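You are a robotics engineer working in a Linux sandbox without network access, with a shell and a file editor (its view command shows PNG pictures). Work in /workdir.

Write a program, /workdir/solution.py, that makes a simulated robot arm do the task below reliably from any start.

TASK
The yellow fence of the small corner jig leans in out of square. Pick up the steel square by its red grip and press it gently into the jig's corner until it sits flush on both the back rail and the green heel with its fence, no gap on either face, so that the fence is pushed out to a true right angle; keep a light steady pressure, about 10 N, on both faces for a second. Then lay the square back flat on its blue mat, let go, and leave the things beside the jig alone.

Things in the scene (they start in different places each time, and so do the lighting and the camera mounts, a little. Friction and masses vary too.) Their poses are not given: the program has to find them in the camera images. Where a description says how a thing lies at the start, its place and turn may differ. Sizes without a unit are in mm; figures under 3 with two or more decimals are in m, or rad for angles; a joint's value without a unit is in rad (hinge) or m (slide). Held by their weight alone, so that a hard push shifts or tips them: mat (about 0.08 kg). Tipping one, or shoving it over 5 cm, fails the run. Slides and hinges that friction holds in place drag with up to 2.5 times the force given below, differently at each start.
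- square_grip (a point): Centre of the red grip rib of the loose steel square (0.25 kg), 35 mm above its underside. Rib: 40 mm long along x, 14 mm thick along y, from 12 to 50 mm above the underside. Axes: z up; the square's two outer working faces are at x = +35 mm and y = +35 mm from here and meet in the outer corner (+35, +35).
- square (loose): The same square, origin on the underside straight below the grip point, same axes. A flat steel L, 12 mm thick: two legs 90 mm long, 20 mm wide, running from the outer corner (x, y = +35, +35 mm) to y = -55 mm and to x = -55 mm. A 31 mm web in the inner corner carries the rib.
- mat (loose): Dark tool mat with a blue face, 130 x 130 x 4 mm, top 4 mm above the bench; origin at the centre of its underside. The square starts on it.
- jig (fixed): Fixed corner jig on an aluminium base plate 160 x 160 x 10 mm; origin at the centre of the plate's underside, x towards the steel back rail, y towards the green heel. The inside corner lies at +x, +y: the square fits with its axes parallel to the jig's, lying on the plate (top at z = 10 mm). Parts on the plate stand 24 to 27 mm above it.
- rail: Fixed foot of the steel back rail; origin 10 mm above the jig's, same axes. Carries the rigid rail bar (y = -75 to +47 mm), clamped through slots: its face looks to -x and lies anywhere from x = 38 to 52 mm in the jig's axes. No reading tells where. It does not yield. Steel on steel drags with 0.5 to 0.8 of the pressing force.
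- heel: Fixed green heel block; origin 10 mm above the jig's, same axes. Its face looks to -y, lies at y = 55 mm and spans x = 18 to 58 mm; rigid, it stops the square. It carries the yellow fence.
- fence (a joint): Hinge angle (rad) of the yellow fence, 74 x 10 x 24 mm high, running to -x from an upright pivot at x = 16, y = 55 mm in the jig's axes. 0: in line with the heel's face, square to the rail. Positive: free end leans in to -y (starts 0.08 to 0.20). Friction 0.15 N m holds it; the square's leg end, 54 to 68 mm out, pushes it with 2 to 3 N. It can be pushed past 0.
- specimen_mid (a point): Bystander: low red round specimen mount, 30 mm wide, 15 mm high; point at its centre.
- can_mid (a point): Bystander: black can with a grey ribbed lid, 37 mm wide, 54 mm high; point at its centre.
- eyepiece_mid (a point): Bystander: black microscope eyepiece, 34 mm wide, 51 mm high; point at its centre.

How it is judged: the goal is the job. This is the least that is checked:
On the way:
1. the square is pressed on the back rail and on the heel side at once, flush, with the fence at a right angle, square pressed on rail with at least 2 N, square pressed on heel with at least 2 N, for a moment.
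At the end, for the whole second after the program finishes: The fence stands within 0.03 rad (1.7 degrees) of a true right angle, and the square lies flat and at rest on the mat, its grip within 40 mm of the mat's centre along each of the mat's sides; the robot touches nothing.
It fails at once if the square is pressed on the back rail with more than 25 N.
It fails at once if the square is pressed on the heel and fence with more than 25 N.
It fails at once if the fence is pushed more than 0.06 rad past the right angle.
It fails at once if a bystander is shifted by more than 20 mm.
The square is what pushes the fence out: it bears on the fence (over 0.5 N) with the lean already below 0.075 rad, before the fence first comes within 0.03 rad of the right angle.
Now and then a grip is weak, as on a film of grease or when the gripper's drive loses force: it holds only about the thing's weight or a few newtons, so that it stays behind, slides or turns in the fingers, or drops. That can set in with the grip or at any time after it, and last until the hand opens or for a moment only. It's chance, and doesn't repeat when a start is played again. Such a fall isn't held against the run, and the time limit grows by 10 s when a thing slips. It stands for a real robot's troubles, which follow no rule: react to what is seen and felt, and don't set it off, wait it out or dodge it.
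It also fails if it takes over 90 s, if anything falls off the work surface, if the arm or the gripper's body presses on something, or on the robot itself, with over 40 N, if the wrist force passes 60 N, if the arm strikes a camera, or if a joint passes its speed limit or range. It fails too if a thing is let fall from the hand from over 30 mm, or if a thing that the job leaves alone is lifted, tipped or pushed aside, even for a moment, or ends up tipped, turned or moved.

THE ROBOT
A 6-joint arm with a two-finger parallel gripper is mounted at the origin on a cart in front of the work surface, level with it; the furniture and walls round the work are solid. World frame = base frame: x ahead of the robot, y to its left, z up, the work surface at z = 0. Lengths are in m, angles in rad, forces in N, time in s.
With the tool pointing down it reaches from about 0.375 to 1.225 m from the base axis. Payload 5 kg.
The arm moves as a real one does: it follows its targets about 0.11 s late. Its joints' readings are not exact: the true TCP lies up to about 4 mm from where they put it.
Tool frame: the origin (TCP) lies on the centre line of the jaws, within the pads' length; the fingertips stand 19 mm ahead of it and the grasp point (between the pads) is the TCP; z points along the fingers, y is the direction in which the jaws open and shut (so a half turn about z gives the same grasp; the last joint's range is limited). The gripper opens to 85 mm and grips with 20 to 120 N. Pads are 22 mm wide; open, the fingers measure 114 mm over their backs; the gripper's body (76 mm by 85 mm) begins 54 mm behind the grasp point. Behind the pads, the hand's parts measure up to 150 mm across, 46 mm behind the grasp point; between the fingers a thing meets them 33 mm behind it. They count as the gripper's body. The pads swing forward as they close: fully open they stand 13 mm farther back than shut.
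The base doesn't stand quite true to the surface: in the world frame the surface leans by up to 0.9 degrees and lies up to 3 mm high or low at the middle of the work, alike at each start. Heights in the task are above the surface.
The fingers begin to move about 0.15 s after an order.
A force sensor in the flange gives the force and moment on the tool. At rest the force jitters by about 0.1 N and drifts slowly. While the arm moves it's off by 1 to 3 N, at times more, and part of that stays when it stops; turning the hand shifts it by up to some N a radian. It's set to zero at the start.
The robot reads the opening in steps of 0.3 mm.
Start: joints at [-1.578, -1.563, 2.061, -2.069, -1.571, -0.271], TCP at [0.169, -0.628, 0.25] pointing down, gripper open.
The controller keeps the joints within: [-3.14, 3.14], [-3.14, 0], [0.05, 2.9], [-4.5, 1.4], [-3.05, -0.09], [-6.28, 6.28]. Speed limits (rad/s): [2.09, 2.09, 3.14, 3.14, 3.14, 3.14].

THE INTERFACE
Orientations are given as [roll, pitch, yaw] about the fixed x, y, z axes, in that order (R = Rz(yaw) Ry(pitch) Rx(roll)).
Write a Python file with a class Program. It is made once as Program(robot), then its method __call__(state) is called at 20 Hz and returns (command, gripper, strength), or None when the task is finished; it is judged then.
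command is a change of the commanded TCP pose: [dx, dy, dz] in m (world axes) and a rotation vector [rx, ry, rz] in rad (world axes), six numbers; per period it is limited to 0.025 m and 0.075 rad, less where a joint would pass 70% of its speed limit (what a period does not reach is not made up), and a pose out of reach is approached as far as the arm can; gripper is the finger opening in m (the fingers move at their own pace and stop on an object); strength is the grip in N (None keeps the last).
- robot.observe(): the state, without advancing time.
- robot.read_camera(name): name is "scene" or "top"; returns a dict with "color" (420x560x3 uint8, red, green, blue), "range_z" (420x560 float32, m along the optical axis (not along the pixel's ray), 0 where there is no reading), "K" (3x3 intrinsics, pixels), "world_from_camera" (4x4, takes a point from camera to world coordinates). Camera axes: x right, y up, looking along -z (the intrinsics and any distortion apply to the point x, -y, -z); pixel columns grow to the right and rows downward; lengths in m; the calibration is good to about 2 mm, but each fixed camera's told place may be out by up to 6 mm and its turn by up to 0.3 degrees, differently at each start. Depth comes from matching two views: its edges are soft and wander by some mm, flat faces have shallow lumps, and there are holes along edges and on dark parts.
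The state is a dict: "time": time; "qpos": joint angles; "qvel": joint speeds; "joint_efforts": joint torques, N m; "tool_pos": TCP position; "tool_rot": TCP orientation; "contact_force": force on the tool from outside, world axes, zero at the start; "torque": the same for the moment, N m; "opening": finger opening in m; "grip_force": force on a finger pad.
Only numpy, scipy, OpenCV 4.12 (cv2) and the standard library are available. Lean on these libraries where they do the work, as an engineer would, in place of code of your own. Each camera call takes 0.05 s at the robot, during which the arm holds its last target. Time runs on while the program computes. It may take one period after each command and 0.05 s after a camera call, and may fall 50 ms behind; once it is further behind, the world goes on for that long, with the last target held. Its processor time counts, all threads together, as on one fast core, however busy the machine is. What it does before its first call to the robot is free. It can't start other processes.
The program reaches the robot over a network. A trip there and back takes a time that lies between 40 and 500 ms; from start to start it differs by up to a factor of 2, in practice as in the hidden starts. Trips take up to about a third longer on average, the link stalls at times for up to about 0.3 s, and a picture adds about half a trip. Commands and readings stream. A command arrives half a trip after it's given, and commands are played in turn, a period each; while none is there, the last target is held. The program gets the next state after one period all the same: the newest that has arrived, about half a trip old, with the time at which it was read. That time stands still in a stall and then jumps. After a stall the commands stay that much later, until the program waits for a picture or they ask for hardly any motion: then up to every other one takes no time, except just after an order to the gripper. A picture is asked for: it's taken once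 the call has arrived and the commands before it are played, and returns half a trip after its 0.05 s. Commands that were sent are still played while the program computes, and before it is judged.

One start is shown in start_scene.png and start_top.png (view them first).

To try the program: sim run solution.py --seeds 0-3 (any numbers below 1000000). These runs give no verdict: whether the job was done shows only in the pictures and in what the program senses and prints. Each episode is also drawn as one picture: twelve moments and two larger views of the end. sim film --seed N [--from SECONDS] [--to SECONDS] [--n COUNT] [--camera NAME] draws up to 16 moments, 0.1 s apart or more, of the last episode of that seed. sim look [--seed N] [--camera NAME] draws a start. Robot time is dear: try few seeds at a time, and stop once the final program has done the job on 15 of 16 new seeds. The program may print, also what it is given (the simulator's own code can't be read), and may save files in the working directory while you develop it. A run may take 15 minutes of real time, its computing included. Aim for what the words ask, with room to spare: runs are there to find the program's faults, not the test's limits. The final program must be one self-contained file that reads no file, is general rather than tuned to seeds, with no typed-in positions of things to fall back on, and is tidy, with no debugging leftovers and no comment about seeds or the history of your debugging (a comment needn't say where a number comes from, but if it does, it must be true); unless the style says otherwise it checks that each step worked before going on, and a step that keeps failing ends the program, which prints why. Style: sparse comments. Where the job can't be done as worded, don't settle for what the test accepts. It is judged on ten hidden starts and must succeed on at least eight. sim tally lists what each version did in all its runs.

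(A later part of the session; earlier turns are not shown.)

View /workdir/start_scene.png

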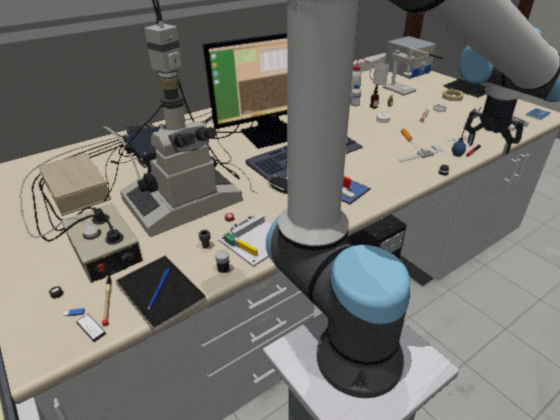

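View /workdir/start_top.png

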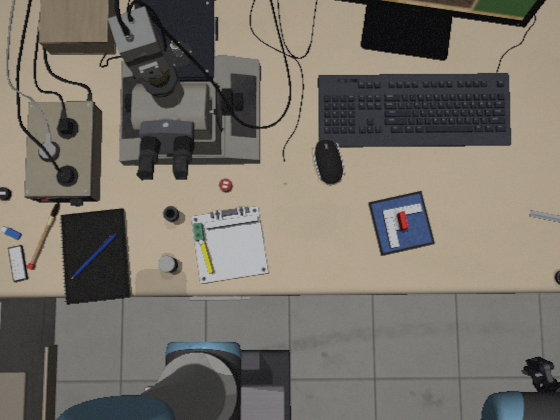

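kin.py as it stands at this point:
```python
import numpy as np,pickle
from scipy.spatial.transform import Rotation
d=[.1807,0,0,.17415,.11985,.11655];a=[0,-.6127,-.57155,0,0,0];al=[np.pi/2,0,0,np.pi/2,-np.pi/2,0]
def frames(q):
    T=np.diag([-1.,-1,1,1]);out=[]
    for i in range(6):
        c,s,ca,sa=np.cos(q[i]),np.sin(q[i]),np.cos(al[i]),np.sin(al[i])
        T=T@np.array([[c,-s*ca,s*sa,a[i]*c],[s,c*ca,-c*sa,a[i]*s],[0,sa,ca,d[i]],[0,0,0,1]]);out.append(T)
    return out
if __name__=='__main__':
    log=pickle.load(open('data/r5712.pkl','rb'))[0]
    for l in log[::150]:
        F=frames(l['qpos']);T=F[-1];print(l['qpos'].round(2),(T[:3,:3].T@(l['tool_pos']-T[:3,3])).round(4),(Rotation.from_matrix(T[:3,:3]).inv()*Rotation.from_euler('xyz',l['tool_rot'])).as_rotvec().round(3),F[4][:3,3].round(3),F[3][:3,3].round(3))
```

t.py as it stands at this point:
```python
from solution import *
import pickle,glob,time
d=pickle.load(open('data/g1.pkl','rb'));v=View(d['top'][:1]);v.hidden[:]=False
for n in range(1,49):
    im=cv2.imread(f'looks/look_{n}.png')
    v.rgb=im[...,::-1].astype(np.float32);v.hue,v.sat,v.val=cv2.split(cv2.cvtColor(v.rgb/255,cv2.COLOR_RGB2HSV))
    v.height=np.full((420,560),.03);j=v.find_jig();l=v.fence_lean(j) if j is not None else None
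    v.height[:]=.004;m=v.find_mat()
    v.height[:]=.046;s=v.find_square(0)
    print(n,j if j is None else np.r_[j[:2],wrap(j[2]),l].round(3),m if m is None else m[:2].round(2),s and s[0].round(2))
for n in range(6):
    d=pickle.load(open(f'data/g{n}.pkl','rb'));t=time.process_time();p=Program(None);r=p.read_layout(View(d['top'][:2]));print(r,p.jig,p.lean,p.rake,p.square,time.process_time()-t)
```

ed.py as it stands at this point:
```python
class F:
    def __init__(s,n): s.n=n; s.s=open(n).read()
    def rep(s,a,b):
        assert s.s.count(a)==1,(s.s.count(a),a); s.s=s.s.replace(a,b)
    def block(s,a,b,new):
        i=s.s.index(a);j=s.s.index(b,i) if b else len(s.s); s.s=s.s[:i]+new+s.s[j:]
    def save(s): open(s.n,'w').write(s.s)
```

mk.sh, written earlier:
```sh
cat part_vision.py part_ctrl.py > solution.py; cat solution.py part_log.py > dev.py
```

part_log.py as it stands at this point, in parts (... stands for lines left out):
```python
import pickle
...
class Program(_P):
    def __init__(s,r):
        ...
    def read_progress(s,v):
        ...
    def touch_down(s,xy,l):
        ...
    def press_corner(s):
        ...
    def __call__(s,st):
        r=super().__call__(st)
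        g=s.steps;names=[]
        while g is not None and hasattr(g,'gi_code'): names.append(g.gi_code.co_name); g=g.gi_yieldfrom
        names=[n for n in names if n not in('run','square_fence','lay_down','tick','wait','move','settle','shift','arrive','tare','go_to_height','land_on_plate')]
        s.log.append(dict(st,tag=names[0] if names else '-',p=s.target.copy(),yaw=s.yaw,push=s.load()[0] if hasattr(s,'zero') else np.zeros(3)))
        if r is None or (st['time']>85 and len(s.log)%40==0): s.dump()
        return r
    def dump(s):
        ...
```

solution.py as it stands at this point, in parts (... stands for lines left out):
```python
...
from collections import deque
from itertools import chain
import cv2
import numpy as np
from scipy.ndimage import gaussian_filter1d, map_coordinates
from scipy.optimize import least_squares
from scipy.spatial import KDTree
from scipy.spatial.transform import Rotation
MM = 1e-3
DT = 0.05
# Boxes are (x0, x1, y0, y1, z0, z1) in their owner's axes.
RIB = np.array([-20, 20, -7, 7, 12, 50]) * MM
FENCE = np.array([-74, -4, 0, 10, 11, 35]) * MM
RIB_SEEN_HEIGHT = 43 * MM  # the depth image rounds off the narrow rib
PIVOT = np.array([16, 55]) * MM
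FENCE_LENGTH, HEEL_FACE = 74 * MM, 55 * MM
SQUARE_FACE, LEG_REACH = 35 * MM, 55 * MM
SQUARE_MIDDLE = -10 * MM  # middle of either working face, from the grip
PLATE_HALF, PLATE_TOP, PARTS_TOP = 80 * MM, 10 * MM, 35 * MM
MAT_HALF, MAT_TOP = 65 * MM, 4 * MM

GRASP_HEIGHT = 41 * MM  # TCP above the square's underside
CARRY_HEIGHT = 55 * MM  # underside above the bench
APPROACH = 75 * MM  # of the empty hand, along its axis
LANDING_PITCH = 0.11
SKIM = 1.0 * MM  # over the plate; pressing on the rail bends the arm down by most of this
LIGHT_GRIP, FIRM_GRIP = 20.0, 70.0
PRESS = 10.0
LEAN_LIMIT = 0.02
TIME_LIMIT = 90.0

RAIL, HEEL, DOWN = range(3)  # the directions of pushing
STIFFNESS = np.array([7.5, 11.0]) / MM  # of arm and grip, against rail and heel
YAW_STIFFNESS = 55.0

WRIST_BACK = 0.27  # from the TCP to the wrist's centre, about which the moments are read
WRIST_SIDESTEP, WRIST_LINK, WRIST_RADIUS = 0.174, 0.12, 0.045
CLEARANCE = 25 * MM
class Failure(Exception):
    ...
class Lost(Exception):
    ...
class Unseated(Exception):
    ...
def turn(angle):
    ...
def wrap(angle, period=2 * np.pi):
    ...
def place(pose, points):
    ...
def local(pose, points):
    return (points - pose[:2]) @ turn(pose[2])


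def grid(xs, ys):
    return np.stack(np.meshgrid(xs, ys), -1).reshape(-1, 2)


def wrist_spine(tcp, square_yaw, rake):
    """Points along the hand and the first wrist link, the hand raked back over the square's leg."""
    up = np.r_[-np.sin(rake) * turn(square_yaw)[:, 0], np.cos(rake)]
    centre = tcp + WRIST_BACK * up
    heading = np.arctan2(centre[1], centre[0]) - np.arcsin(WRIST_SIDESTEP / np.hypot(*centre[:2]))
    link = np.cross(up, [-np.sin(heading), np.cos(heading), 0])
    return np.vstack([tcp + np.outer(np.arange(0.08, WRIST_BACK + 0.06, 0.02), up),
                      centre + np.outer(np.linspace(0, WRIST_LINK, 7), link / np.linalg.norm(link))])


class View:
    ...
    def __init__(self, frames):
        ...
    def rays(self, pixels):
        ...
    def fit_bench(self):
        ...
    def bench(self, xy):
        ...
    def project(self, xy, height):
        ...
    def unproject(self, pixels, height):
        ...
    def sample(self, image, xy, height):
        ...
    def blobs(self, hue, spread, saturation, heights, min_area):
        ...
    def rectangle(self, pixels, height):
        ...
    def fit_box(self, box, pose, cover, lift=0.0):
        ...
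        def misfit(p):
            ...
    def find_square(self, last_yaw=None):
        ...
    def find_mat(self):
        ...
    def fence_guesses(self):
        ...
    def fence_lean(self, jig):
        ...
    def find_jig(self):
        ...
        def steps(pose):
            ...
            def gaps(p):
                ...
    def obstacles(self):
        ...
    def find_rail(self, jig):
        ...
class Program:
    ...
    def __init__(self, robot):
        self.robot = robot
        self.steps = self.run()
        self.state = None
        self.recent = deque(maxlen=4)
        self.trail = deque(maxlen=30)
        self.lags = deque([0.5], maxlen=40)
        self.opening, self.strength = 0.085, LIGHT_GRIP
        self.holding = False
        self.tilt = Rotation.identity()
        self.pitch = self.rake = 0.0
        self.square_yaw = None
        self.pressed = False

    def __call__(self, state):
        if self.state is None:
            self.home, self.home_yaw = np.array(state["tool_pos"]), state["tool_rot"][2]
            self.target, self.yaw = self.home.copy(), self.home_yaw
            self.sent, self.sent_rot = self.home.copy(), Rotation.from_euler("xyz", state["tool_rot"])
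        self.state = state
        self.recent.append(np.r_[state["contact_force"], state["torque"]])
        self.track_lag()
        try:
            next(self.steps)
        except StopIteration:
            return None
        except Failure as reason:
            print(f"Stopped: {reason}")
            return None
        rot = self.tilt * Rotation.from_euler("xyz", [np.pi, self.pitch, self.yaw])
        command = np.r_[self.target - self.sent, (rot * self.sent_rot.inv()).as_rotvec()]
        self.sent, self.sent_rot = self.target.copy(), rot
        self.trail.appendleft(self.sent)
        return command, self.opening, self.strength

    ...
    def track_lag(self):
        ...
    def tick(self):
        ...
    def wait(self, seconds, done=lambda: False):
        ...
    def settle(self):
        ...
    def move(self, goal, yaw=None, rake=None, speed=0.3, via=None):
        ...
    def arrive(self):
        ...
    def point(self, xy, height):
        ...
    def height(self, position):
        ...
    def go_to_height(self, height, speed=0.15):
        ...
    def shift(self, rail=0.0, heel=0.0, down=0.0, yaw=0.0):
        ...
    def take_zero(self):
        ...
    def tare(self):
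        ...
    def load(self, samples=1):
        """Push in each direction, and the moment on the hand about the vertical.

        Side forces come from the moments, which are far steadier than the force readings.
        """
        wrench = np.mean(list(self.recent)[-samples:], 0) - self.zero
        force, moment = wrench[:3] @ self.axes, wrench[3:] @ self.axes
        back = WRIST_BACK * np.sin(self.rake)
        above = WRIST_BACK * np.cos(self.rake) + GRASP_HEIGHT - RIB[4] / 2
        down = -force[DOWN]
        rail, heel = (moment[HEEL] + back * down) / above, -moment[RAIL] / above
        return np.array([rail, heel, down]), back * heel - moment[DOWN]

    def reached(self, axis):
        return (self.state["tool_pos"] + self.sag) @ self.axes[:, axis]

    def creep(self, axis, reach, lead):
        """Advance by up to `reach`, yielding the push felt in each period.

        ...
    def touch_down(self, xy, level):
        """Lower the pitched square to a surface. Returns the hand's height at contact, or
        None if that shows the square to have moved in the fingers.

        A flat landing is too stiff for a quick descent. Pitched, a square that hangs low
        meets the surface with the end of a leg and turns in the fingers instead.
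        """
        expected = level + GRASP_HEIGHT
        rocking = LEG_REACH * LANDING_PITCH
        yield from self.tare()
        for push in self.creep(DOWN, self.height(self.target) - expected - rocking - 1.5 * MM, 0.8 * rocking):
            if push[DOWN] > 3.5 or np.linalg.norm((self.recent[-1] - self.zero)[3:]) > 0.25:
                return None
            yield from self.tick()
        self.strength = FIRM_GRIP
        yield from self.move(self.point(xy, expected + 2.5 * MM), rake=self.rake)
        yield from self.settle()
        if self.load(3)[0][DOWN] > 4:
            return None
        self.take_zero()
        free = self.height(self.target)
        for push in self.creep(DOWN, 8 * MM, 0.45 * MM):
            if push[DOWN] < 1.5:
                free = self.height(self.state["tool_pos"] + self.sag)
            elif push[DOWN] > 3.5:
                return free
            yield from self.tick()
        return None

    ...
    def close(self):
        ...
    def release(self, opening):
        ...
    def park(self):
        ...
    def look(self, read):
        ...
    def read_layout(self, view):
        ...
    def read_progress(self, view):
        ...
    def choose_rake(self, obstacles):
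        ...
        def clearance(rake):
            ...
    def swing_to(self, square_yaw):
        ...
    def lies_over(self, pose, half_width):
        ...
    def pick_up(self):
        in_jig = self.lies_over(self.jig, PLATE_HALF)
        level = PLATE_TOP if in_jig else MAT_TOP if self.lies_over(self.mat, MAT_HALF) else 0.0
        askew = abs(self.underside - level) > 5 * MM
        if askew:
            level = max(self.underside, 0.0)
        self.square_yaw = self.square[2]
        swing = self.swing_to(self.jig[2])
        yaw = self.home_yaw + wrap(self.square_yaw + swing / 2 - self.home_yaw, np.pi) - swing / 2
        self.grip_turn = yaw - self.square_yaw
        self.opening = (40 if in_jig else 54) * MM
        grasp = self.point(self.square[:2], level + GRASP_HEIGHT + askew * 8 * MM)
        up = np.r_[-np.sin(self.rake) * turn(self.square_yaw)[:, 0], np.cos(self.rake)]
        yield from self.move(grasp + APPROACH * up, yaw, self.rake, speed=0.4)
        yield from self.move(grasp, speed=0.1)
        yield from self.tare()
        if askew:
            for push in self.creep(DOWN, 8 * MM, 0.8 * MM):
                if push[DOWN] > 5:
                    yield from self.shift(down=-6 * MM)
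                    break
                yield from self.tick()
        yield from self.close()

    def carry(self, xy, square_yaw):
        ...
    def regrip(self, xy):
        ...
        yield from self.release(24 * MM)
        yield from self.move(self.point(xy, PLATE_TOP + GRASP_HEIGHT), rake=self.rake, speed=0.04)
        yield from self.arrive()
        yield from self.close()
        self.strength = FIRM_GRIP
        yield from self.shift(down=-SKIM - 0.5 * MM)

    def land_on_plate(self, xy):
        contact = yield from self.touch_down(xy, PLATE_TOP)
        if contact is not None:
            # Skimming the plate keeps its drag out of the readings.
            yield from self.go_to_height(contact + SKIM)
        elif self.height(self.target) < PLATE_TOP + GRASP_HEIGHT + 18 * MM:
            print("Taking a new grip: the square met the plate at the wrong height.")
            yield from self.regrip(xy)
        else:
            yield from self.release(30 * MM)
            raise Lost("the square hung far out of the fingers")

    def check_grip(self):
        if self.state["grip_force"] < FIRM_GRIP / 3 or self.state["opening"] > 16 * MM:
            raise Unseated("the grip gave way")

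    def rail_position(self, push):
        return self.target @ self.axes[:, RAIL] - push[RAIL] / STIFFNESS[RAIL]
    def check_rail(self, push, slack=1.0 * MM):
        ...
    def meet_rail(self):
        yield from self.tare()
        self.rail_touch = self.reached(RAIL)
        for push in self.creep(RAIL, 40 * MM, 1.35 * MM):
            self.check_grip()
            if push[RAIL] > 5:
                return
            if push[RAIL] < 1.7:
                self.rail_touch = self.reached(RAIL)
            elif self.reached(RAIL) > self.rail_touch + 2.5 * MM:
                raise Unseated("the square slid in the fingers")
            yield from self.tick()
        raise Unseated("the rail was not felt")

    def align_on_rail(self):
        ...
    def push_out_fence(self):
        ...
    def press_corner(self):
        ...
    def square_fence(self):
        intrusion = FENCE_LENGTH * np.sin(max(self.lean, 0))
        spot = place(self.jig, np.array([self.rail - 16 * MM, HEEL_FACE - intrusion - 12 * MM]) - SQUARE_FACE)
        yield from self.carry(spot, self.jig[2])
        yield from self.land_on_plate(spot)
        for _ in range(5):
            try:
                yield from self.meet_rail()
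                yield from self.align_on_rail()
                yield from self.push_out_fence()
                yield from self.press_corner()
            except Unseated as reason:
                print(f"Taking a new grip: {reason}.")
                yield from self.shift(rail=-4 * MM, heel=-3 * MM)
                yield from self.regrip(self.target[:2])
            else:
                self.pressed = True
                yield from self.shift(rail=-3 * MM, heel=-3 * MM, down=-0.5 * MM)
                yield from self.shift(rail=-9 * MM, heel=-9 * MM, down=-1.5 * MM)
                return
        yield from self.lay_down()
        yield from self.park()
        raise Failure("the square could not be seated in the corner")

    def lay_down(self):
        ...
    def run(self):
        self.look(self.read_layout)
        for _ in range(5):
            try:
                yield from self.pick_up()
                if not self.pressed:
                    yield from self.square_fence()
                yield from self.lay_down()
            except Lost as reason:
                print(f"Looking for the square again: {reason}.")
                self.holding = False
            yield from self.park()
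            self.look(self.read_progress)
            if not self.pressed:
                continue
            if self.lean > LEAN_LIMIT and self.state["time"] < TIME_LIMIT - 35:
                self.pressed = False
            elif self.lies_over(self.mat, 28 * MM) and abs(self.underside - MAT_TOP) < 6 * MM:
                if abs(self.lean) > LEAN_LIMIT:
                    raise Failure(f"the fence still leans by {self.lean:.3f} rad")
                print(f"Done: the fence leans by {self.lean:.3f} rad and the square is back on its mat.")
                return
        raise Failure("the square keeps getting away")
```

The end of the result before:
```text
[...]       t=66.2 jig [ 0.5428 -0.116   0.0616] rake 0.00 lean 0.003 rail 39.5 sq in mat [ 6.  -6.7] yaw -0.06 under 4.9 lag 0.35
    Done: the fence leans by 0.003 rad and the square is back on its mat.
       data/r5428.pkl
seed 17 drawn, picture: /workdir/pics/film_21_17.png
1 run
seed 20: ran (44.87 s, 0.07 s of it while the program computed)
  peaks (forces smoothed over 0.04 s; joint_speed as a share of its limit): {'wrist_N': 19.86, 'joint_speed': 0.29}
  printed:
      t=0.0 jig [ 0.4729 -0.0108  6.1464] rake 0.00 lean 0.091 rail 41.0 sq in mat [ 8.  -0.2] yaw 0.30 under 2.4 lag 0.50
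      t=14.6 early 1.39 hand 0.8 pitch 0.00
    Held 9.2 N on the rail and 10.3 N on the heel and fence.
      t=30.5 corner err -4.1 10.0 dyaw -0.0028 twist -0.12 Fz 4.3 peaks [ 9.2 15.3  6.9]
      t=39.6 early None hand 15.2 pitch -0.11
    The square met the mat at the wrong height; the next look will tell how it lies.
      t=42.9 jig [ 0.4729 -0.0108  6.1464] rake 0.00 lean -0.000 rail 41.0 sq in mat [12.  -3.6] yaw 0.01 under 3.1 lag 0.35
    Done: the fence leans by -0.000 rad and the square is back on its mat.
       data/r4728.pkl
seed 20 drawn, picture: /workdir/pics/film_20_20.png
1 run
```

```bash
cd /workdir; cat > t.py <<'E'
from kin import *
from solution import wrist_spine
for n in ('5650','6073','5685'):
    log=pickle.load(open(f'data/r{n}.pkl','rb'))[0]
    D=[np.hypot(frames(l['qpos'])[2][2,3]-.1807,np.sqrt(max(np.sum(frames(l['qpos'])[2][:2,3]**2),0))) for l in log]
    i=np.argmin(D);print(n,min(D),log[i]['tag'],log[i]['qpos'].round(2),log[i]['tool_pos'],log[i]['joint_efforts'].round(1))
def reach(xy,yaw,rake,z=.045):
    p=wrist_spine(np.r_[xy,z],yaw,rake)[-1]
    return np.hypot(np.sqrt(p[0]**2+p[1]**2-.174**2),p[2]-.1807)
for xy in ((.42,-.2),(.45,-.2),(.45,-.24),(.43,-.3),(.5,-.2)):
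  for rake in (.4,.5,.6,.71):
    print(xy,rake,[round(float(reach(xy,y,rake)),3) for y in (-1,-.75,-.5,-.25,0,.25,.5,.75,1,1.5)])
E
python3 t.py
```

```text
5650 0.20154408749410652 carry [-0.94 -1.49  2.81 -3.44 -1.09 -0.66] [ 0.49074868 -0.1613503   0.0966523 ] [  7.7 -23.4 -16.4  -5.2   0.6   0.6]
6073 0.2790479884483678 carry [-0.64 -1.36  2.67 -3.51 -1.22 -0.44] [ 0.57867133 -0.09703686  0.09482225] [ -2.5 -37.3 -17.1  -4.7   0.8  -0.3]
5685 0.26843314930100176 park [-1.09 -1.71  2.69 -2.9  -1.18 -0.81] [ 0.44525813 -0.25468217  0.11954089] [  0.9  -1.2 -27.9  -5.5   0.6   0.2]
(0.42, -0.2) 0.4 [0.237, 0.222, 0.215, 0.218, 0.23, 0.251, 0.278, 0.309, 0.341, 0.398]
(0.42, -0.2) 0.5 [0.216, 0.196, 0.186, 0.188, 0.204, 0.231, 0.266, 0.305, 0.345, 0.415]
(0.42, -0.2) 0.6 [0.199, 0.174, 0.159, 0.16, 0.178, 0.212, 0.256, 0.303, 0.35, 0.432]
(0.42, -0.2) 0.71 [0.187, 0.156, 0.135, 0.131, 0.152, 0.194, 0.247, 0.303, 0.358, 0.451]
(0.45, -0.2) 0.4 [0.267, 0.252, 0.245, 0.246, 0.257, 0.276, 0.301, 0.331, 0.363, 0.422]
(0.45, -0.2) 0.5 [0.248, 0.228, 0.217, 0.218, 0.23, 0.255, 0.288, 0.326, 0.365, 0.437]
(0.45, -0.2) 0.6 [0.232, 0.208, 0.193, 0.191, 0.205, 0.235, 0.276, 0.322, 0.37, 0.454]
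(0.45, -0.2) 0.71 [0.22, 0.191, 0.171, 0.165, 0.18, 0.216, 0.265, 0.321, 0.376, 0.472]
(0.45, -0.24) 0.4 [0.281, 0.268, 0.263, 0.267, 0.279, 0.3, 0.327, 0.357, 0.388, 0.446]
(0.45, -0.24) 0.5 [0.26, 0.243, 0.236, 0.239, 0.255, 0.281, 0.315, 0.354, 0.393, 0.463]
(0.45, -0.24) 0.6 [0.244, 0.222, 0.211, 0.214, 0.231, 0.263, 0.305, 0.352, 0.399, 0.48]
(0.45, -0.24) 0.71 [0.231, 0.204, 0.189, 0.189, 0.208, 0.246, 0.297, 0.352, 0.407, 0.5]
(0.43, -0.3) 0.4 [0.289, 0.28, 0.279, 0.286, 0.303, 0.326, 0.355, 0.386, 0.417, 0.471]
(0.43, -0.3) 0.5 [0.267, 0.254, 0.252, 0.26, 0.281, 0.311, 0.347, 0.386, 0.424, 0.491]
(0.43, -0.3) 0.6 [0.248, 0.232, 0.227, 0.236, 0.26, 0.296, 0.341, 0.388, 0.433, 0.51]
(0.43, -0.3) 0.71 [0.233, 0.212, 0.204, 0.212, 0.239, 0.283, 0.336, 0.391, 0.444, 0.531]
(0.5, -0.2) 0.4 [0.319, 0.303, 0.295, 0.294, 0.302, 0.319, 0.343, 0.371, 0.402, 0.462]
(0.5, -0.2) 0.5 [0.3, 0.281, 0.269, 0.267, 0.277, 0.298, 0.328, 0.364, 0.403, 0.476]
(0.5, -0.2) 0.6 [0.286, 0.262, 0.247, 0.243, 0.253, 0.277, 0.314, 0.358, 0.405, 0.491]
(0.5, -0.2) 0.71 [0.275, 0.247, 0.227, 0.221, 0.23, 0.257, 0.301, 0.354, 0.409, 0.508]
```

```bash
cd /workdir; python3 - <<'E'
from ed import F
f=F('part_vision.py')
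f.rep("LEAN_LIMIT = 0.02\nTIME_LIMIT = 90.0\n","LEAN_LIMIT = 0.025\n")
f.rep("SQUARE_MIDDLE =","SQUARE_TIPS = np.array([[35, 35], [35, -55], [-55, 35]]) * MM\nSQUARE_MIDDLE =")
f.rep("MAT_HALF, MAT_TOP = 65 * MM, 4 * MM","MAT_HALF, MAT_TOP = 65 * MM, 4 * MM")
f.rep('''def wrist_spine''','''def hand_axis(square_yaw, rake):
    """From the TCP towards the wrist, with the hand raked back over the square's x leg."""
    return np.r_[-np.sin(rake) * turn(square_yaw)[:, 0], np.cos(rake)]


def wrist_spine''')
f.rep('''    """Points along the hand and the first wrist link, the hand raked back over the square's leg."""
    up = np.r_[-np.sin(rake) * turn(square_yaw)[:, 0], np.cos(rake)]
''','''    """Points along the hand and the wrist link behind it."""
    up = hand_axis(square_yaw, rake)
''')
f.save()
f=F('part_ctrl.py')
f.rep('''        for push in self.creep(DOWN, self.height(self.target) - expected - rocking - 1.5 * MM, 0.8 * rocking):
            if push[DOWN] > 3.5 or np.linalg.norm((self.recent[-1] - self.zero)[3:]) > 0.25:
                return None
            yield from self.tick()
''','''        for _ in self.creep(DOWN, self.height(self.target) - expected - rocking - 1.5 * MM, 0.8 * rocking):
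            if self.touching(1):
                yield from self.settle()
                if self.touching(4):
                    return None
            yield from self.tick()
''')
f.rep('''    def reached(''','''    def touching(self, samples):
        wrench = self.wrench(samples)
        return wrench[2] > 4 or np.linalg.norm(wrench[3:]) > 0.25

    def reached(''')
f.rep('''    def load(''','''    def wrench(self, samples):
        return np.mean(list(self.recent)[-samples:], 0) - self.zero

    def load(''')
f.rep("        wrench = np.mean(list(self.recent)[-samples:], 0) - self.zero\n        force","        wrench = self.wrench(samples)\n        force")
f.rep('''        level = PLATE_TOP if in_jig else MAT_TOP if self.lies_over(self.mat, MAT_HALF) else 0.0
        askew = abs(self.underside - level) > 5 * MM
        if askew:
            level = max(self.underside, 0.0)
''','''        level = PLATE_TOP if in_jig else MAT_TOP if self.lies_over(self.mat, MAT_HALF) else 0.0
        tips_in_jig = np.abs(local(self.jig, place(self.square, SQUARE_TIPS))).max(1) < PLATE_HALF
        askew = abs(self.underside - level) > 5 * MM or np.any(tips_in_jig != in_jig)
        if askew:
            level = max(self.underside, 0.0) + 2 * MM
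''')
f.rep('''        up = np.r_[-np.sin(self.rake) * turn(self.square_yaw)[:, 0], np.cos(self.rake)]
        yield from self.move(grasp + APPROACH * up,''','''        yield from self.move(grasp + APPROACH * hand_axis(self.square_yaw, self.rake),''')
f.block("    def land_on_plate","    def check_grip",'''    def land_on_plate(self):
        # Errors of the camera's place cancel along the rib unless the square has to be turned.
        margin = np.array([12 + 12 * abs(np.sin(self.swing_to(self.jig[2]) / 2)), 14]) * MM
        corner = np.array([self.rail, HEEL_FACE - FENCE_LENGTH * np.sin(max(self.lean, 0))])
        for extra in (0, 14 * MM):
            spot = place(self.jig, corner - SQUARE_FACE - margin - extra)
            yield from self.carry(spot, self.jig[2])
            contact = yield from self.touch_down(spot, PLATE_TOP)
            if contact is not None:
                # Skimming the plate keeps its drag out of the readings.
                yield from self.go_to_height(contact + SKIM)
                return
            if self.height(self.target) < PLATE_TOP + GRASP_HEIGHT + 9 * MM:
                break
        print("Taking a new grip: the square met the plate at the wrong height.")
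        yield from self.regrip(spot)

''')
f.block("        intrusion = FENCE_LENGTH","        for _ in range(5):\n            try:\n                yield from self.meet","        yield from self.land_on_plate()\n")
f.rep("self.creep(RAIL, 40 * MM,","self.creep(RAIL, 55 * MM,")
f.block("            if not self.pressed:\n                continue",None,'''            if self.lean < -LEAN_LIMIT:
                raise Failure(f"the fence stands {-self.lean:.3f} rad past the right angle")
            self.pressed = self.pressed and self.lean < LEAN_LIMIT
            if self.pressed and self.lies_over(self.mat, 30 * MM) and abs(self.underside - MAT_TOP) < 6 * MM:
                print(f"Done: the fence leans by {self.lean:.3f} rad and the square is back on its mat.")
                return
        raise Failure("the square is not back on its mat" if self.pressed else "the fence is still out of square")
''')
f.block("        self.steps = self.run()","    def __call__",'''        self.steps = self.run()
        self.state = self.zero = self.sag = None
        self.recent = deque(maxlen=4)
        self.trail = deque(maxlen=30)
        self.lags = deque([0.5], maxlen=40)
        self.tilt, self.pitch = Rotation.identity(), 0.0
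        self.opening, self.strength = 0.085, LIGHT_GRIP
        self.plane = self.axes = self.jig = self.rail = self.lean = self.rake = None
        self.mat = self.square = self.underside = self.square_yaw = None
        self.grip_turn = self.rail_touch = None
        self.holding = self.pressed = False

''')
f.save()
f=F('part_log.py');f.rep("if hasattr(s,'zero')","if s.zero is not None");f.save()
E
sh mk.sh; cat solution.py; sim run dev.py --seeds 100-107
```

```text
"""Square up the fence of the corner jig with the steel square, then put the square back."""
from collections import deque
from itertools import chain

import cv2
import numpy as np
from scipy.ndimage import gaussian_filter1d, map_coordinates
from scipy.optimize import least_squares
from scipy.spatial import KDTree
from scipy.spatial.transform import Rotation

MM = 1e-3
DT = 0.05

# Boxes are (x0, x1, y0, y1, z0, z1) in their owner's axes.
RIB = np.array([-20, 20, -7, 7, 12, 50]) * MM
FENCE = np.array([-74, -4, 0, 10, 11, 35]) * MM
RIB_SEEN_HEIGHT = 43 * MM  # the depth image rounds off the narrow rib
PIVOT = np.array([16, 55]) * MM
FENCE_LENGTH, HEEL_FACE = 74 * MM, 55 * MM
SQUARE_FACE, LEG_REACH = 35 * MM, 55 * MM
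SQUARE_TIPS = np.array([[35, 35], [35, -55], [-55, 35]]) * MM
SQUARE_MIDDLE = -10 * MM  # middle of either working face, from the grip
PLATE_HALF, PLATE_TOP, PARTS_TOP = 80 * MM, 10 * MM, 35 * MM
MAT_HALF, MAT_TOP = 65 * MM, 4 * MM

GRASP_HEIGHT = 41 * MM  # TCP above the square's underside
CARRY_HEIGHT = 55 * MM  # underside above the bench
APPROACH = 75 * MM  # of the empty hand, along its axis
LANDING_PITCH = 0.11
SKIM = 1.0 * MM  # over the plate; pressing on the rail bends the arm down by most of this
LIGHT_GRIP, FIRM_GRIP = 20.0, 70.0
PRESS = 10.0
LEAN_LIMIT = 0.025

RAIL, HEEL, DOWN = range(3)  # the directions of pushing
STIFFNESS = np.array([7.5, 11.0]) / MM  # of arm and grip, against rail and heel
YAW_STIFFNESS = 55.0

WRIST_BACK = 0.27  # from the TCP to the wrist's centre, about which the moments are read
WRIST_SIDESTEP, WRIST_LINK, WRIST_RADIUS = 0.174, 0.12, 0.045
CLEARANCE = 25 * MM


class Failure(Exception):
    """The job cannot go on."""


class Lost(Exception):
    """The square is not in the hand and has to be looked for."""


class Unseated(Exception):
    """The square did not answer a push as a firmly held one would."""


def turn(angle):
    c, s = np.cos(angle), np.sin(angle)
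    return np.array([[c, -s], [s, c]])


def wrap(angle, period=2 * np.pi):
    return (angle + period / 2) % period - period / 2


def place(pose, points):
    """Points given in the axes of the planar pose (x, y, yaw), in world axes."""
    return np.asarray(points) @ turn(pose[2]).T + pose[:2]


def local(pose, points):
    return (points - pose[:2]) @ turn(pose[2])


def grid(xs, ys):
    return np.stack(np.meshgrid(xs, ys), -1).reshape(-1, 2)


def hand_axis(square_yaw, rake):
    """From the TCP towards the wrist, with the hand raked back over the square's x leg."""
    return np.r_[-np.sin(rake) * turn(square_yaw)[:, 0], np.cos(rake)]


def wrist_spine(tcp, square_yaw, rake):
    """Points along the hand and the wrist link behind it."""
    up = hand_axis(square_yaw, rake)
    centre = tcp + WRIST_BACK * up
    heading = np.arctan2(centre[1], centre[0]) - np.arcsin(WRIST_SIDESTEP / np.hypot(*centre[:2]))
    link = np.cross(up, [-np.sin(heading), np.cos(heading), 0])
    return np.vstack([tcp + np.outer(np.arange(0.08, WRIST_BACK + 0.06, 0.02), up),
                      centre + np.outer(np.linspace(0, WRIST_LINK, 7), link / np.linalg.norm(link))])


class View:
    """What the top camera sees. Heights are taken above the bench plane."""

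    def __init__(self, frames):
        self.K, self.T = frames[0]["K"], frames[0]["world_from_camera"]
        self.rgb = np.mean([f["color"] for f in frames], 0, dtype=np.float32)
        self.hue, self.sat, self.val = cv2.split(cv2.cvtColor(self.rgb / 255, cv2.COLOR_RGB2HSV))
        ranges = np.array([f["range_z"] for f in frames])
        count = (ranges > 0).sum(0)
        depth = np.where(count > 0, ranges.sum(0) / np.maximum(count, 1), np.nan)
        rows, cols = np.indices(depth.shape)
        self.cloud = self.T[:3, 3] + self.rays(np.stack([cols, rows], -1)) * depth[..., None]
        self.plane = self.fit_bench()
        self.height = self.cloud[..., 2] - self.bench(self.cloud[..., :2])
        self.tall = cv2.medianBlur((self.height > 0.085).astype(np.uint8), 3) > 0
        self.hidden = cv2.dilate(self.tall.astype(np.uint8), np.ones((7, 7), np.uint8)) > 0

    def rays(self, pixels):
        xy = (pixels - self.K[:2, 2]) / np.diag(self.K)[:2] * [1, -1]
        return xy @ self.T[:3, :2].T - self.T[:3, 2]

    def fit_bench(self):
        points = self.cloud[::3, ::3].reshape(-1, 3)
        points = points[(np.abs(points[:, 2]) < 0.025) & (np.hypot(points[:, 0], points[:, 1]) < 0.9)]
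        if len(points) < 500:
            raise Failure("the bench is not in view")
        design = np.c_[points[:, :2], np.ones(len(points))]
        plane = np.array([0, 0, np.median(points[:, 2])])
        for band in np.array([10, 7, 5, 4, 4, 4]) * MM:
            near = np.abs(points[:, 2] - design @ plane) < band
            plane = np.linalg.lstsq(design[near], points[near, 2], rcond=None)[0]
        return plane

    def bench(self, xy):
        return xy @ self.plane[:2] + self.plane[2]

    def project(self, xy, height):
        world = np.concatenate([xy, (self.bench(xy) + height)[..., None]], -1)
        camera = (world - self.T[:3, 3]) @ self.T[:3, :3]
        return camera[..., :2] / camera[..., 2:] * [-1, 1] * np.diag(self.K)[:2] + self.K[:2, 2]

    def unproject(self, pixels, height):
        rays, eye = self.rays(pixels), self.T[:3, 3]
        reach = (self.bench(eye[:2]) + height - eye[2]) / (rays[..., 2] - rays[..., :2] @ self.plane[:2])
        return eye[:2] + rays[..., :2] * reach[..., None]

    def sample(self, image, xy, height):
        pixels = self.project(xy, height)
        return map_coordinates(image, [pixels[..., 1], pixels[..., 0]], order=1, mode="nearest")

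    def blobs(self, hue, spread, saturation, heights, min_area):
        """Patches of one colour and height, as (pixels, median height)."""
        mask = (np.abs(wrap(self.hue - hue, 360)) < spread) & (self.sat > saturation) & (self.val > 0.12)
        count, labels, stats, _ = cv2.connectedComponentsWithStats(mask.astype(np.uint8))
        for label in 1 + np.flatnonzero(stats[1:count, cv2.CC_STAT_AREA] >= min_area):
            rows, cols = np.nonzero(labels == label)
            known = self.height[rows, cols]
            known = known[np.isfinite(known)]
            if len(known) and heights[0] < np.median(known) < heights[1]:
                yield np.c_[cols, rows].astype(float), np.median(known)

    def rectangle(self, pixels, height):
        """Pose (x along the long side), length and width of the rectangle round a patch."""
        points = (self.unproject(pixels, height) / MM).astype(np.float32)
        centre, (length, width), degrees = cv2.minAreaRect(points)
        if length < width:
            length, width, degrees = width, length, degrees + 90
        return np.array([centre[0] * MM, centre[1] * MM, np.radians(degrees)]), length * MM, width * MM

    def fit_box(self, box, pose, cover, lift=0.0):
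        """Refine a box's pose so that its silhouette matches the image `cover`."""
        corners = np.tile(grid(box[:2], box[2:4]), (2, 1))
        heights = np.repeat(box[4:], 4) + lift
        outline = self.project(place(pose, corners), heights)
        low = np.maximum(outline.min(0).astype(int) - 4, 0)
        high = np.minimum(outline.max(0).astype(int) + 6, cover.shape[::-1])
        pixels = grid(np.arange(low[0], high[0]), np.arange(low[1], high[1]))
        pixels = pixels[~self.hidden[pixels[:, 1], pixels[:, 0]]]
        seen = cover[pixels[:, 1], pixels[:, 0]]
        seen = np.clip((seen - np.median(seen[seen < seen.max() / 3])) / np.percentile(seen, 92), 0, 1)

        def misfit(p):
            points = self.project(place(p, corners), heights)
            hull = points[cv2.convexHull(points.astype(np.float32), returnPoints=False).ravel()]
            along = np.roll(hull, -1, 0) - hull
            normals = along[:, ::-1] * [1, -1] / np.linalg.norm(along, axis=1)[:, None]
            outside = (pixels @ normals.T - (hull * normals).sum(1)).max(1)
            return 0.5 - 0.5 * np.tanh((outside - p[3]) / 0.8) - seen

        return least_squares(misfit, np.r_[pose, 0], x_scale=[MM, MM, 0.03, 0.5], max_nfev=20).x[:3]

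    def find_square(self, last_yaw=None):
        """Pose of the square and the height of its underside."""
        across, tip = np.arange(20, 31, 2), np.arange(-51, -42, 2)
        legs = np.vstack([grid(across, across), grid(tip, across), grid(across, tip)]) * MM
        red, green, blue = cv2.split(self.rgb)
        redness = np.maximum((red - np.maximum(green, blue)) / (red + 30) - 0.12, 0)
        for pixels, height in self.blobs(0, 14, 0.45, (0.03, 0.09), 50):
            pose, length, width = self.rectangle(pixels, height - 15 * MM)
            if not (32 * MM < length < 56 * MM and 9 * MM < width < 30 * MM):
                continue
            underside = height - RIB_SEEN_HEIGHT
            if last_yaw is None:
                ahead, behind = (np.nanmedian(self.sample(self.height, place(pose, side * legs), 16 * MM))
                                 for side in (1, -1))
                if not abs(ahead - behind) > 4 * MM:
                    continue
                pose[2] += np.pi * (behind > ahead)
            else:
                pose[2] = last_yaw + wrap(pose[2] - last_yaw, np.pi)
            return self.fit_box(RIB, pose, redness, underside), underside
        return None

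    def find_mat(self):
        for pixels, _ in self.blobs(222, 25, 0.18, (-0.005, 0.012), 700):
            pose, length, width = self.rectangle(pixels, MAT_TOP)
            if 105 * MM < width and length < 135 * MM:
                return pose
        return None

    def fence_guesses(self):
        """Rough poses of the fence's pivot, taking either end of a yellow bar for the free one."""
        for pixels, _ in self.blobs(54, 17, 0.45, (0.015, 0.05), 50):
            pose, length, width = self.rectangle(pixels, 25 * MM)
            if 40 * MM < length < 85 * MM and width < 20 * MM:
                for yaw in (pose[2], pose[2] + np.pi):
                    pivot = place(np.r_[pose[:2], yaw], [FENCE_LENGTH - length / 2, -FENCE[2:4].mean()])
                    yield np.r_[pivot, yaw]

    def fence_lean(self, jig):
        red, green, blue = cv2.split(self.rgb)
        yellowness = np.maximum((np.minimum(red, green) - blue) / (green + 30) - 0.2, 0)
        for pose in self.fence_guesses():
            if np.linalg.norm(local(jig, pose[:2]) - PIVOT) < 15 * MM:
                return wrap(self.fit_box(FENCE, pose, yellowness)[2] - jig[2])
        return None

    def find_jig(self):
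        """Pose of the jig, from the border between its grey plate and the tinted bench."""
        tint = cv2.GaussianBlur(np.log((self.rgb[..., 2] + 8) / (self.rgb[..., 0] + 8)), (0, 0), 0.6)
        span = np.arange(-72, 73, 3) * MM
        sides = [((-1, 0), span), ((0, -1), span[span < 30 * MM]), ((0, 1), span[span < 5 * MM])]
        normals = np.vstack([np.tile(n, (len(s), 1)) for n, s in sides])
        border = PLATE_HALF * normals + np.abs(normals[:, ::-1]) * np.concatenate([s for _, s in sides])[:, None]
        offsets = np.arange(-6, 6.1, 0.25) * MM

        def steps(pose):
            points = place(pose, border[:, None] + normals[:, None] * offsets[:, None])
            profile = self.sample(tint, points, PLATE_TOP - 2 * MM)
            return points, -gaussian_filter1d(profile, 3, axis=1, order=1, mode="nearest")

        guesses = [np.r_[fence[:2] - turn(yaw) @ PIVOT, yaw] for fence in self.fence_guesses()
                   for yaw in fence[2] - np.arange(-0.08, 0.3, 0.025)]
        if not guesses:
            return None
        pose = max(guesses, key=lambda guess: np.percentile(steps(guess)[1][:, 8:-8].mean(1), 30))
        for _ in range(3):
            points, strength = steps(pose)
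            edge = points[np.arange(len(points)), strength.argmax(1)]

            def gaps(p):
                return ((local(p, edge) * normals).sum(1) - PLATE_HALF - p[3]) / MM

            fit = least_squares(gaps, np.r_[pose, 0], loss="cauchy", f_scale=0.7, x_scale=[MM, MM, 0.01, MM])
            pose = fit.x[:3]
        return pose if np.mean(np.abs(fit.fun) < 1.5) > 0.55 else None

    def obstacles(self):
        """Points on tall things other than the robot, thickened downwards where they hide themselves."""
        points = self.cloud[self.tall & (self.height > 0.085)][::2]
        points = points[(points[:, 0] > 0.36) & (np.hypot(points[:, 0], points[:, 1]) < 0.9)]
        return np.vstack([points - [0, 0, drop] for drop in (0, 0.025, 0.05)])

    def find_rail(self, jig):
        """Rough x of the rail's face: the step up from the plate in the depth image."""
        xs = np.arange(20, 60, 0.5) * MM
        points = place(jig, grid(xs, np.arange(-68, 10, 2) * MM))
        profile = np.nanmedian(self.sample(self.height, points, 25 * MM).reshape(-1, len(xs)), 0)
        raised = profile > np.median(profile[:16]) + 12 * MM
        return np.clip(xs[raised.argmax()], 38 * MM, 52 * MM)


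class Program:
    """Each step is a generator that updates the hand's target and yields once per period."""

    def __init__(self, robot):
        self.robot = robot
        self.steps = self.run()
        self.state = self.zero = self.sag = None
        self.recent = deque(maxlen=4)
        self.trail = deque(maxlen=30)
        self.lags = deque([0.5], maxlen=40)
        self.tilt, self.pitch = Rotation.identity(), 0.0
        self.opening, self.strength = 0.085, LIGHT_GRIP
        self.plane = self.axes = self.jig = self.rail = self.lean = self.rake = None
        self.mat = self.square = self.underside = self.square_yaw = None
        self.grip_turn = self.rail_touch = None
        self.holding = self.pressed = False

    def __call__(self, state):
        if self.state is None:
            self.home, self.home_yaw = np.array(state["tool_pos"]), state["tool_rot"][2]
            self.target, self.yaw = self.home.copy(), self.home_yaw
            self.sent, self.sent_rot = self.home.copy(), Rotation.from_euler("xyz", state["tool_rot"])
        self.state = state
        self.recent.append(np.r_[state["contact_force"], state["torque"]])
        self.track_lag()
        try:
            next(self.steps)
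        except StopIteration:
            return None
        except Failure as reason:
            print(f"Stopped: {reason}")
            return None
        rot = self.tilt * Rotation.from_euler("xyz", [np.pi, self.pitch, self.yaw])
        command = np.r_[self.target - self.sent, (rot * self.sent_rot.inv()).as_rotvec()]
        self.sent, self.sent_rot = self.target.copy(), rot
        self.trail.appendleft(self.sent)
        return command, self.opening, self.strength

    # Motion

    def track_lag(self):
        """On fast moves, note how old the target is that the readings show."""
        if len(self.trail) > 12 and np.linalg.norm(self.trail[0] - self.trail[1]) > 4 * MM:
            misses = np.linalg.norm(np.array(self.trail) - self.state["tool_pos"], axis=1)
            self.lags.append(np.clip((misses.argmin() + 1) * DT, 0.2, 1.0))
< truncated lines 321-553 >
...     yield from self.move(grasp, speed=0.1)
        yield from self.tare()
        if askew:
            for push in self.creep(DOWN, 8 * MM, 0.8 * MM):
                if push[DOWN] > 5:
                    yield from self.shift(down=-6 * MM)
                    break
                yield from self.tick()
        yield from self.close()

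    def carry(self, xy, square_yaw):
        """Bring the square over a spot, by way of the jig's open side, pitched for landing."""
        height = CARRY_HEIGHT + GRASP_HEIGHT
        yield from self.move(self.point(self.target[:2], height), rake=self.rake + LANDING_PITCH, speed=0.1)
        yield from self.wait(0.3)
        goal = xy - turn(square_yaw)[:, 0] * GRASP_HEIGHT * LANDING_PITCH
        via = place(self.jig, np.minimum(local(self.jig, goal), local(self.jig, self.target[:2])))
        swing = self.swing_to(square_yaw)
        yaw = self.yaw + swing
        legs = [self.move(self.point(goal, height), yaw, speed=0.22, via=self.point(via, height))]
        if self.rake > 0 and abs(swing) > 1:
            legs.insert(0, self.move(self.target, yaw - np.sign(swing) / 2))
        for _ in chain(*legs):
            yield
            self.square_yaw = self.state["tool_rot"][2] - self.grip_turn
        self.square_yaw = square_yaw

    def regrip(self, xy):
        """Let the square settle flat on the plate and take it again."""
        yield from self.release(24 * MM)
        yield from self.move(self.point(xy, PLATE_TOP + GRASP_HEIGHT), rake=self.rake, speed=0.04)
        yield from self.arrive()
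        yield from self.close()
        self.strength = FIRM_GRIP
        yield from self.shift(down=-SKIM - 0.5 * MM)

    def land_on_plate(self):
        # Errors of the camera's place cancel along the rib unless the square has to be turned.
        margin = np.array([12 + 12 * abs(np.sin(self.swing_to(self.jig[2]) / 2)), 14]) * MM
        corner = np.array([self.rail, HEEL_FACE - FENCE_LENGTH * np.sin(max(self.lean, 0))])
        for extra in (0, 14 * MM):
            spot = place(self.jig, corner - SQUARE_FACE - margin - extra)
            yield from self.carry(spot, self.jig[2])
            contact = yield from self.touch_down(spot, PLATE_TOP)
            if contact is not None:
                # Skimming the plate keeps its drag out of the readings.
                yield from self.go_to_height(contact + SKIM)
                return
            if self.height(self.target) < PLATE_TOP + GRASP_HEIGHT + 9 * MM:
                break
        print("Taking a new grip: the square met the plate at the wrong height.")
        yield from self.regrip(spot)

    def check_grip(self):
        if self.state["grip_force"] < FIRM_GRIP / 3 or self.state["opening"] > 16 * MM:
            raise Unseated("the grip gave way")

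    def rail_position(self, push):
        return self.target @ self.axes[:, RAIL] - push[RAIL] / STIFFNESS[RAIL]

    def check_rail(self, push, slack=1.0 * MM):
        """The rail does not yield, so if it seems to, the square is sliding in the fingers."""
        self.check_grip()
        if self.rail_position(push) > self.rail_touch + slack:
            raise Unseated("the square slid in the fingers")

    def meet_rail(self):
        yield from self.tare()
        self.rail_touch = self.reached(RAIL)
        for push in self.creep(RAIL, 55 * MM, 1.35 * MM):
            self.check_grip()
            if push[RAIL] > 5:
                return
            if push[RAIL] < 1.7:
                self.rail_touch = self.reached(RAIL)
            elif self.reached(RAIL) > self.rail_touch + 2.5 * MM:
                raise Unseated("the square slid in the fingers")
            yield from self.tick()
        raise Unseated("the rail was not felt")

    def align_on_rail(self):
        """Turn the square until the rail bears on the middle of its face."""
        for _ in range(8):
            yield from self.settle()
            push, twist = self.load(3)
            self.check_rail(push, slack=2 * MM)
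            excess = twist + SQUARE_FACE * push[HEEL] - SQUARE_MIDDLE * push[RAIL]
            flush = push[RAIL] > 5 and abs(excess) < 18 * MM * push[RAIL]
            yield from self.shift(rail=((2 if flush else 8) - push[RAIL]) / STIFFNESS[RAIL],
                                  yaw=np.clip(excess / YAW_STIFFNESS, -0.008, 0.008))
            if flush:
                yield from self.settle()
                self.rail_touch = self.rail_position(self.load(3)[0])
                return
        raise Unseated("the square does not come flush with the rail")

    def push_out_fence(self):
        """Slide along the rail until the push exceeds what the fence's and the rail's drag explain."""
        gap = HEEL_FACE - SQUARE_FACE - local(self.jig, self.target[:2])[1]
        for push in self.creep(HEEL, gap + 15 * MM, 1.3 * MM):
            self.check_rail(push)
            if push[HEEL] > 8.2 + 0.8 * np.clip(push[RAIL], 0, 5):
                return
            self.target = self.target + self.axes[:, RAIL] * DT * (2 - push[RAIL]) / STIFFNESS[RAIL]
            yield from self.tick()
        raise Unseated("the heel was not felt")

    def press_corner(self):
        gain, last_error = np.full(2, 0.9), np.zeros(2)
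        for _ in range(10):
            yield from self.settle()
            push = self.load(3)[0]
            self.check_rail(push)
            error = PRESS - push[:2]
            if np.abs(error).max() > 1:
                gain[error * last_error < -1] *= 0.6
                last_error = error
                yield from self.shift(*np.clip(gain * error / STIFFNESS, -MM, MM))
            elif not (yield from self.wait(1.2, lambda: np.abs(self.load(2)[0][:2] - PRESS).max() > 2)):
                print(f"Held {push[RAIL]:.1f} N on the rail and {push[HEEL]:.1f} N on the heel and fence.")
                return
        raise Unseated("the pressure does not hold steady")

    def square_fence(self):
        yield from self.land_on_plate()
        for _ in range(5):
            try:
                yield from self.meet_rail()
                yield from self.align_on_rail()
                yield from self.push_out_fence()
                yield from self.press_corner()
            except Unseated as reason:
                print(f"Taking a new grip: {reason}.")
                yield from self.shift(rail=-4 * MM, heel=-3 * MM)
                yield from self.regrip(self.target[:2])
            else:
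                self.pressed = True
                yield from self.shift(rail=-3 * MM, heel=-3 * MM, down=-0.5 * MM)
                yield from self.shift(rail=-9 * MM, heel=-9 * MM, down=-1.5 * MM)
                return
        yield from self.lay_down()
        yield from self.park()
        raise Failure("the square could not be seated in the corner")

    def lay_down(self):
        yaw = self.square_yaw + wrap(self.mat[2] - self.square_yaw, np.pi / 2)
        spot = place(np.r_[self.mat[:2], yaw], [8 * MM, 8 * MM])
        yield from self.carry(spot, yaw)
        if (yield from self.touch_down(spot, MAT_TOP)) is None:
            print("The square met the mat at the wrong height; the next look will tell how it lies.")
        yield from self.release(44 * MM)

    def run(self):
        self.look(self.read_layout)
        for _ in range(5):
            try:
                yield from self.pick_up()
                if not self.pressed:
                    yield from self.square_fence()
                yield from self.lay_down()
            except Lost as reason:
                print(f"Looking for the square again: {reason}.")
                self.holding = False
            yield from self.park()
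            self.look(self.read_progress)
            if self.lean < -LEAN_LIMIT:
                raise Failure(f"the fence stands {-self.lean:.3f} rad past the right angle")
            self.pressed = self.pressed and self.lean < LEAN_LIMIT
            if self.pressed and self.lies_over(self.mat, 30 * MM) and abs(self.underside - MAT_TOP) < 6 * MM:
                print(f"Done: the fence leans by {self.lean:.3f} rad and the square is back on its mat.")
                return
        raise Failure("the square is not back on its mat" if self.pressed else "the fence is still out of square")
seed 100: ran (54.95 s, 0.12 s of it while the program computed)
  peaks (forces smoothed over 0.04 s; joint_speed as a share of its limit): {'wrist_N': 14.59, 'joint_speed': 0.28}
  printed:
      t=0.0 jig [ 0.594  -0.0897 -0.1287] rake 0.12 lean 0.146 rail 45.5 sq in mat [ 11.  -21.2] yaw 0.02 under 4.8 lag 0.50
      t=15.1 early 1.42 hand 0.9 pitch -0.12
    Held 9.8 N on the rail and 10.3 N on the heel and fence.
      t=38.1 corner err -1.1 12.9 dyaw -0.0006 twist -0.15 Fz 3.7 peaks [ 9.8 13.1  5.9]
      t=49.5 early 0.6 hand 0.1 pitch -0.12
      t=52.8 jig [ 0.594  -0.0897 -0.1287] rake 0.12 lean -0.004 rail 45.5 sq in mat [ -5.9 -11.5] yaw -0.21 under 5.0 lag 0.40
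    Done: the fence leans by -0.004 rad and the square is back on its mat.
       data/r5940.pkl
seed 101: ran (48.68 s, 0.08 s of it while the program computed)
  peaks (forces smoothed over 0.04 s; joint_speed as a share of its limit): {'wrist_N': 16.3, 'joint_speed': 0.32}
  printed:
      t=0.0 jig [ 0.4612 -0.0693  0.1077] rake 0.00 lean 0.088 rail 42.5 sq in mat [18.1 -6.5] yaw -0.05 under 0.1 lag 0.50
      t=15.3 early 0.98 hand 0.4 pitch 0.00
    Held 10.2 N on the rail and 9.9 N on the heel and fence.
      t=33.3 corner err 2.7 4.6 dyaw 0.0010 twist -0.20 Fz 3.9 peaks [11.6 13.6  8.2]
      t=43.2 early 0.76 hand 0.2 pitch 0.00
      t=46.7 jig [ 0.4612 -0.0693  0.1077] rake 0.00 lean 0.001 rail 42.5 sq in mat [ 3.2 -7.4] yaw 0.03 under 0.4 lag 0.35
    Done: the fence leans by 0.001 rad and the square is back on its mat.
       data/r4612.pkl
seed 102: ran (46.71 s, 0.07 s of it while the program computed)
  peaks (forces smoothed over 0.04 s; joint_speed as a share of its limit): {'wrist_N': 14.04, 'joint_speed': 0.28}
  printed:
      t=0.0 jig [ 0.5605 -0.0657 -0.0899] rake 0.08 lean 0.142 rail 50.5 sq in mat [  8.3 -14.1] yaw -0.05 under 2.4 lag 0.50
      t=15.2 early -0.5 hand -1.0 pitch -0.08
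    Held 9.2 N on the rail and 10.1 N on the heel and fence.
      t=31.1 corner err -2.3 -0.7 dyaw 0.0017 twist -0.03 Fz 2.4 peaks [ 9.7 13.4  7. ]
      t=41.5 early 0.52 hand 0.1 pitch -0.08
      t=44.8 jig [ 0.5605 -0.0657 -0.0899] rake 0.08 lean 0.000 rail 50.5 sq in mat [ 7.9 -8.2] yaw -0.10 under 2.4 lag 0.35
    Done: the fence leans by 0.000 rad and the square is back on its mat.
       data/r5604.pkl
seed 103: ran (49.26 s, 0.08 s of it while the program computed)
  peaks (forces smoothed over 0.04 s; joint_speed as a share of its limit): {'wrist_N': 15.13, 'joint_speed': 0.27}
  printed:
      t=0.0 jig [ 0.6048 -0.0827  0.1449] rake 0.04 lean 0.198 rail 44.5 sq in mat [4.2 0.6] yaw 0.16 under 3.2 lag 0.50
      t=16.8 early -1.45 hand -2.0 pitch -0.04
    Held 10.1 N on the rail and 10.6 N on the heel and fence.
      t=32.9 corner err -1.2 -7.0 dyaw -0.0017 twist -0.13 Fz 3.2 peaks [10.6 11.8  6.3]
      t=43.7 early 0.6 hand 0.1 pitch -0.04
      t=47.2 jig [ 0.6048 -0.0827  0.1449] rake 0.04 lean 0.000 rail 44.5 sq in mat [15.2 -8.2] yaw 0.18 under 2.7 lag 0.45
    Done: the fence leans by 0.000 rad and the square is back on its mat.
       data/r6048.pkl
seed 104: ran (53.06 s, 0.07 s of it while the program computed)
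  peaks (forces smoothed over 0.04 s; joint_speed as a share of its limit): {'wrist_N': 16.21, 'joint_speed': 0.29}
  printed:
      t=0.0 jig [ 0.5919 -0.0906  0.0246] rake 0.04 lean 0.180 rail 48.5 sq in mat [ -7.9 -14.6] yaw -0.25 under 1.9 lag 0.50
      t=15.3 early 0.59 hand 0.1 pitch -0.04
    Held 9.9 N on the rail and 10.1 N on the heel and fence.
      t=36.2 corner err 0.8 3.3 dyaw -0.0034 twist -0.14 Fz 3.5 peaks [11.  12.6  7.2]
      t=47.6 early 0.74 hand 0.2 pitch -0.04
      t=51.0 jig [ 0.5919 -0.0906  0.0246] rake 0.04 lean -0.007 rail 48.5 sq in mat [ 5.1 -7.5] yaw -0.20 under 3.3 lag 0.38
    Done: the fence leans by -0.007 rad and the square is back on its mat.
       data/r5918.pkl
seed 105: ran (50.86 s, 0.07 s of it while the program computed)
  peaks (forces smoothed over 0.04 s; joint_speed as a share of its limit): {'wrist_N': 18.76, 'joint_speed': 0.3}
  printed:
      t=0.0 jig [ 0.5191 -0.0314  0.1354] rake 0.04 lean 0.113 rail 39.5 sq in mat [ 3.5 -8. ] yaw 0.02 under 1.5 lag 0.50
      t=17.2 early -0.74 hand -1.2 pitch -0.04
    Held 9.8 N on the rail and 10.2 N on the heel and fence.
      t=34.0 corner err -1.5 -4.6 dyaw 0.0012 twist -0.14 Fz 2.6 peaks [11.  13.3  9.4]
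      t=45.2 early 0.75 hand 0.3 pitch -0.04
      t=48.7 jig [ 0.5191 -0.0314  0.1354] rake 0.04 lean 0.002 rail 39.5 sq in mat [13.4 -7.3] yaw -0.01 under 3.9 lag 0.40
    Done: the fence leans by 0.002 rad and the square is back on its mat.
       data/r5190.pkl
seed 106: ran (54.55 s, 0.05 s of it while the program computed)
  peaks (forces smoothed over 0.04 s; joint_speed as a share of its limit): {'wrist_N': 15.46, 'joint_speed': 0.36}
  printed:
      t=0.0 jig [ 0.569  -0.0129  6.0233] rake 0.52 lean 0.094 rail 51.5 sq in mat [  2.6 -19.5] yaw -0.21 under 2.8 lag 0.50
      t=17.7 early -0.18 hand -0.7 pitch -0.52
    Held 9.6 N on the rail and 10.0 N on the heel and fence.
      t=37.2 corner err -2.5 7.8 dyaw 0.0035 twist -0.11 Fz 4.9 peaks [10.  14.6  6.3]
      t=48.5 early 1.13 hand 0.6 pitch -0.52
      t=52.4 jig [ 0.569  -0.0129  6.0233] rake 0.52 lean -0.007 rail 51.5 sq in mat [ 0.  -6.6] yaw -0.05 under 1.2 lag 0.40
    Done: the fence leans by -0.007 rad and the square is back on its mat.
       data/r5689.pkl
seed 107: ran (44.93 s, 0.07 s of it while the program computed)
  peaks (forces smoothed over 0.04 s; joint_speed as a share of its limit): {'wrist_N': 15.05, 'joint_speed': 0.26}
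  printed:
      t=0.0 jig [ 0.5102 -0.1621  6.1146] rake 0.00 lean 0.096 rail 39.0 sq in mat [ 0.3 -9.6] yaw 0.40 under 0.1 lag 0.50
      t=14.2 early 1.65 hand 1.1 pitch 0.00
    Held 9.8 N on the rail and 10.9 N on the heel and fence.
      t=29.4 corner err -6.3 8.6 dyaw -0.0000 twist -0.12 Fz 4.0 peaks [ 9.8 13.2  6. ]
      t=39.8 early 0.69 hand 0.1 pitch 0.00
      t=43.0 jig [ 0.5102 -0.1621  6.1146] rake 0.00 lean 0.000 rail 39.0 sq in mat [ -1.1 -10.7] yaw 0.11 under -1.5 lag 0.35
    Done: the fence leans by 0.000 rad and the square is back on its mat.
       data/r5102.pkl
seed 100 drawn, picture: /workdir/pics/film_30_100.png
seed 101 drawn, picture: /workdir/pics/film_30_101.png
seed 102 drawn, picture: /workdir/pics/film_30_102.png
seed 103 drawn, picture: /workdir/pics/film_30_103.png
seed 104 drawn, picture: /workdir/pics/film_30_104.png
seed 105 drawn, picture: /workdir/pics/film_30_105.png
seed 106 drawn, picture: /workdir/pics/film_30_106.png
seed 107 drawn, picture: /workdir/pics/film_30_107.png
8 run
```

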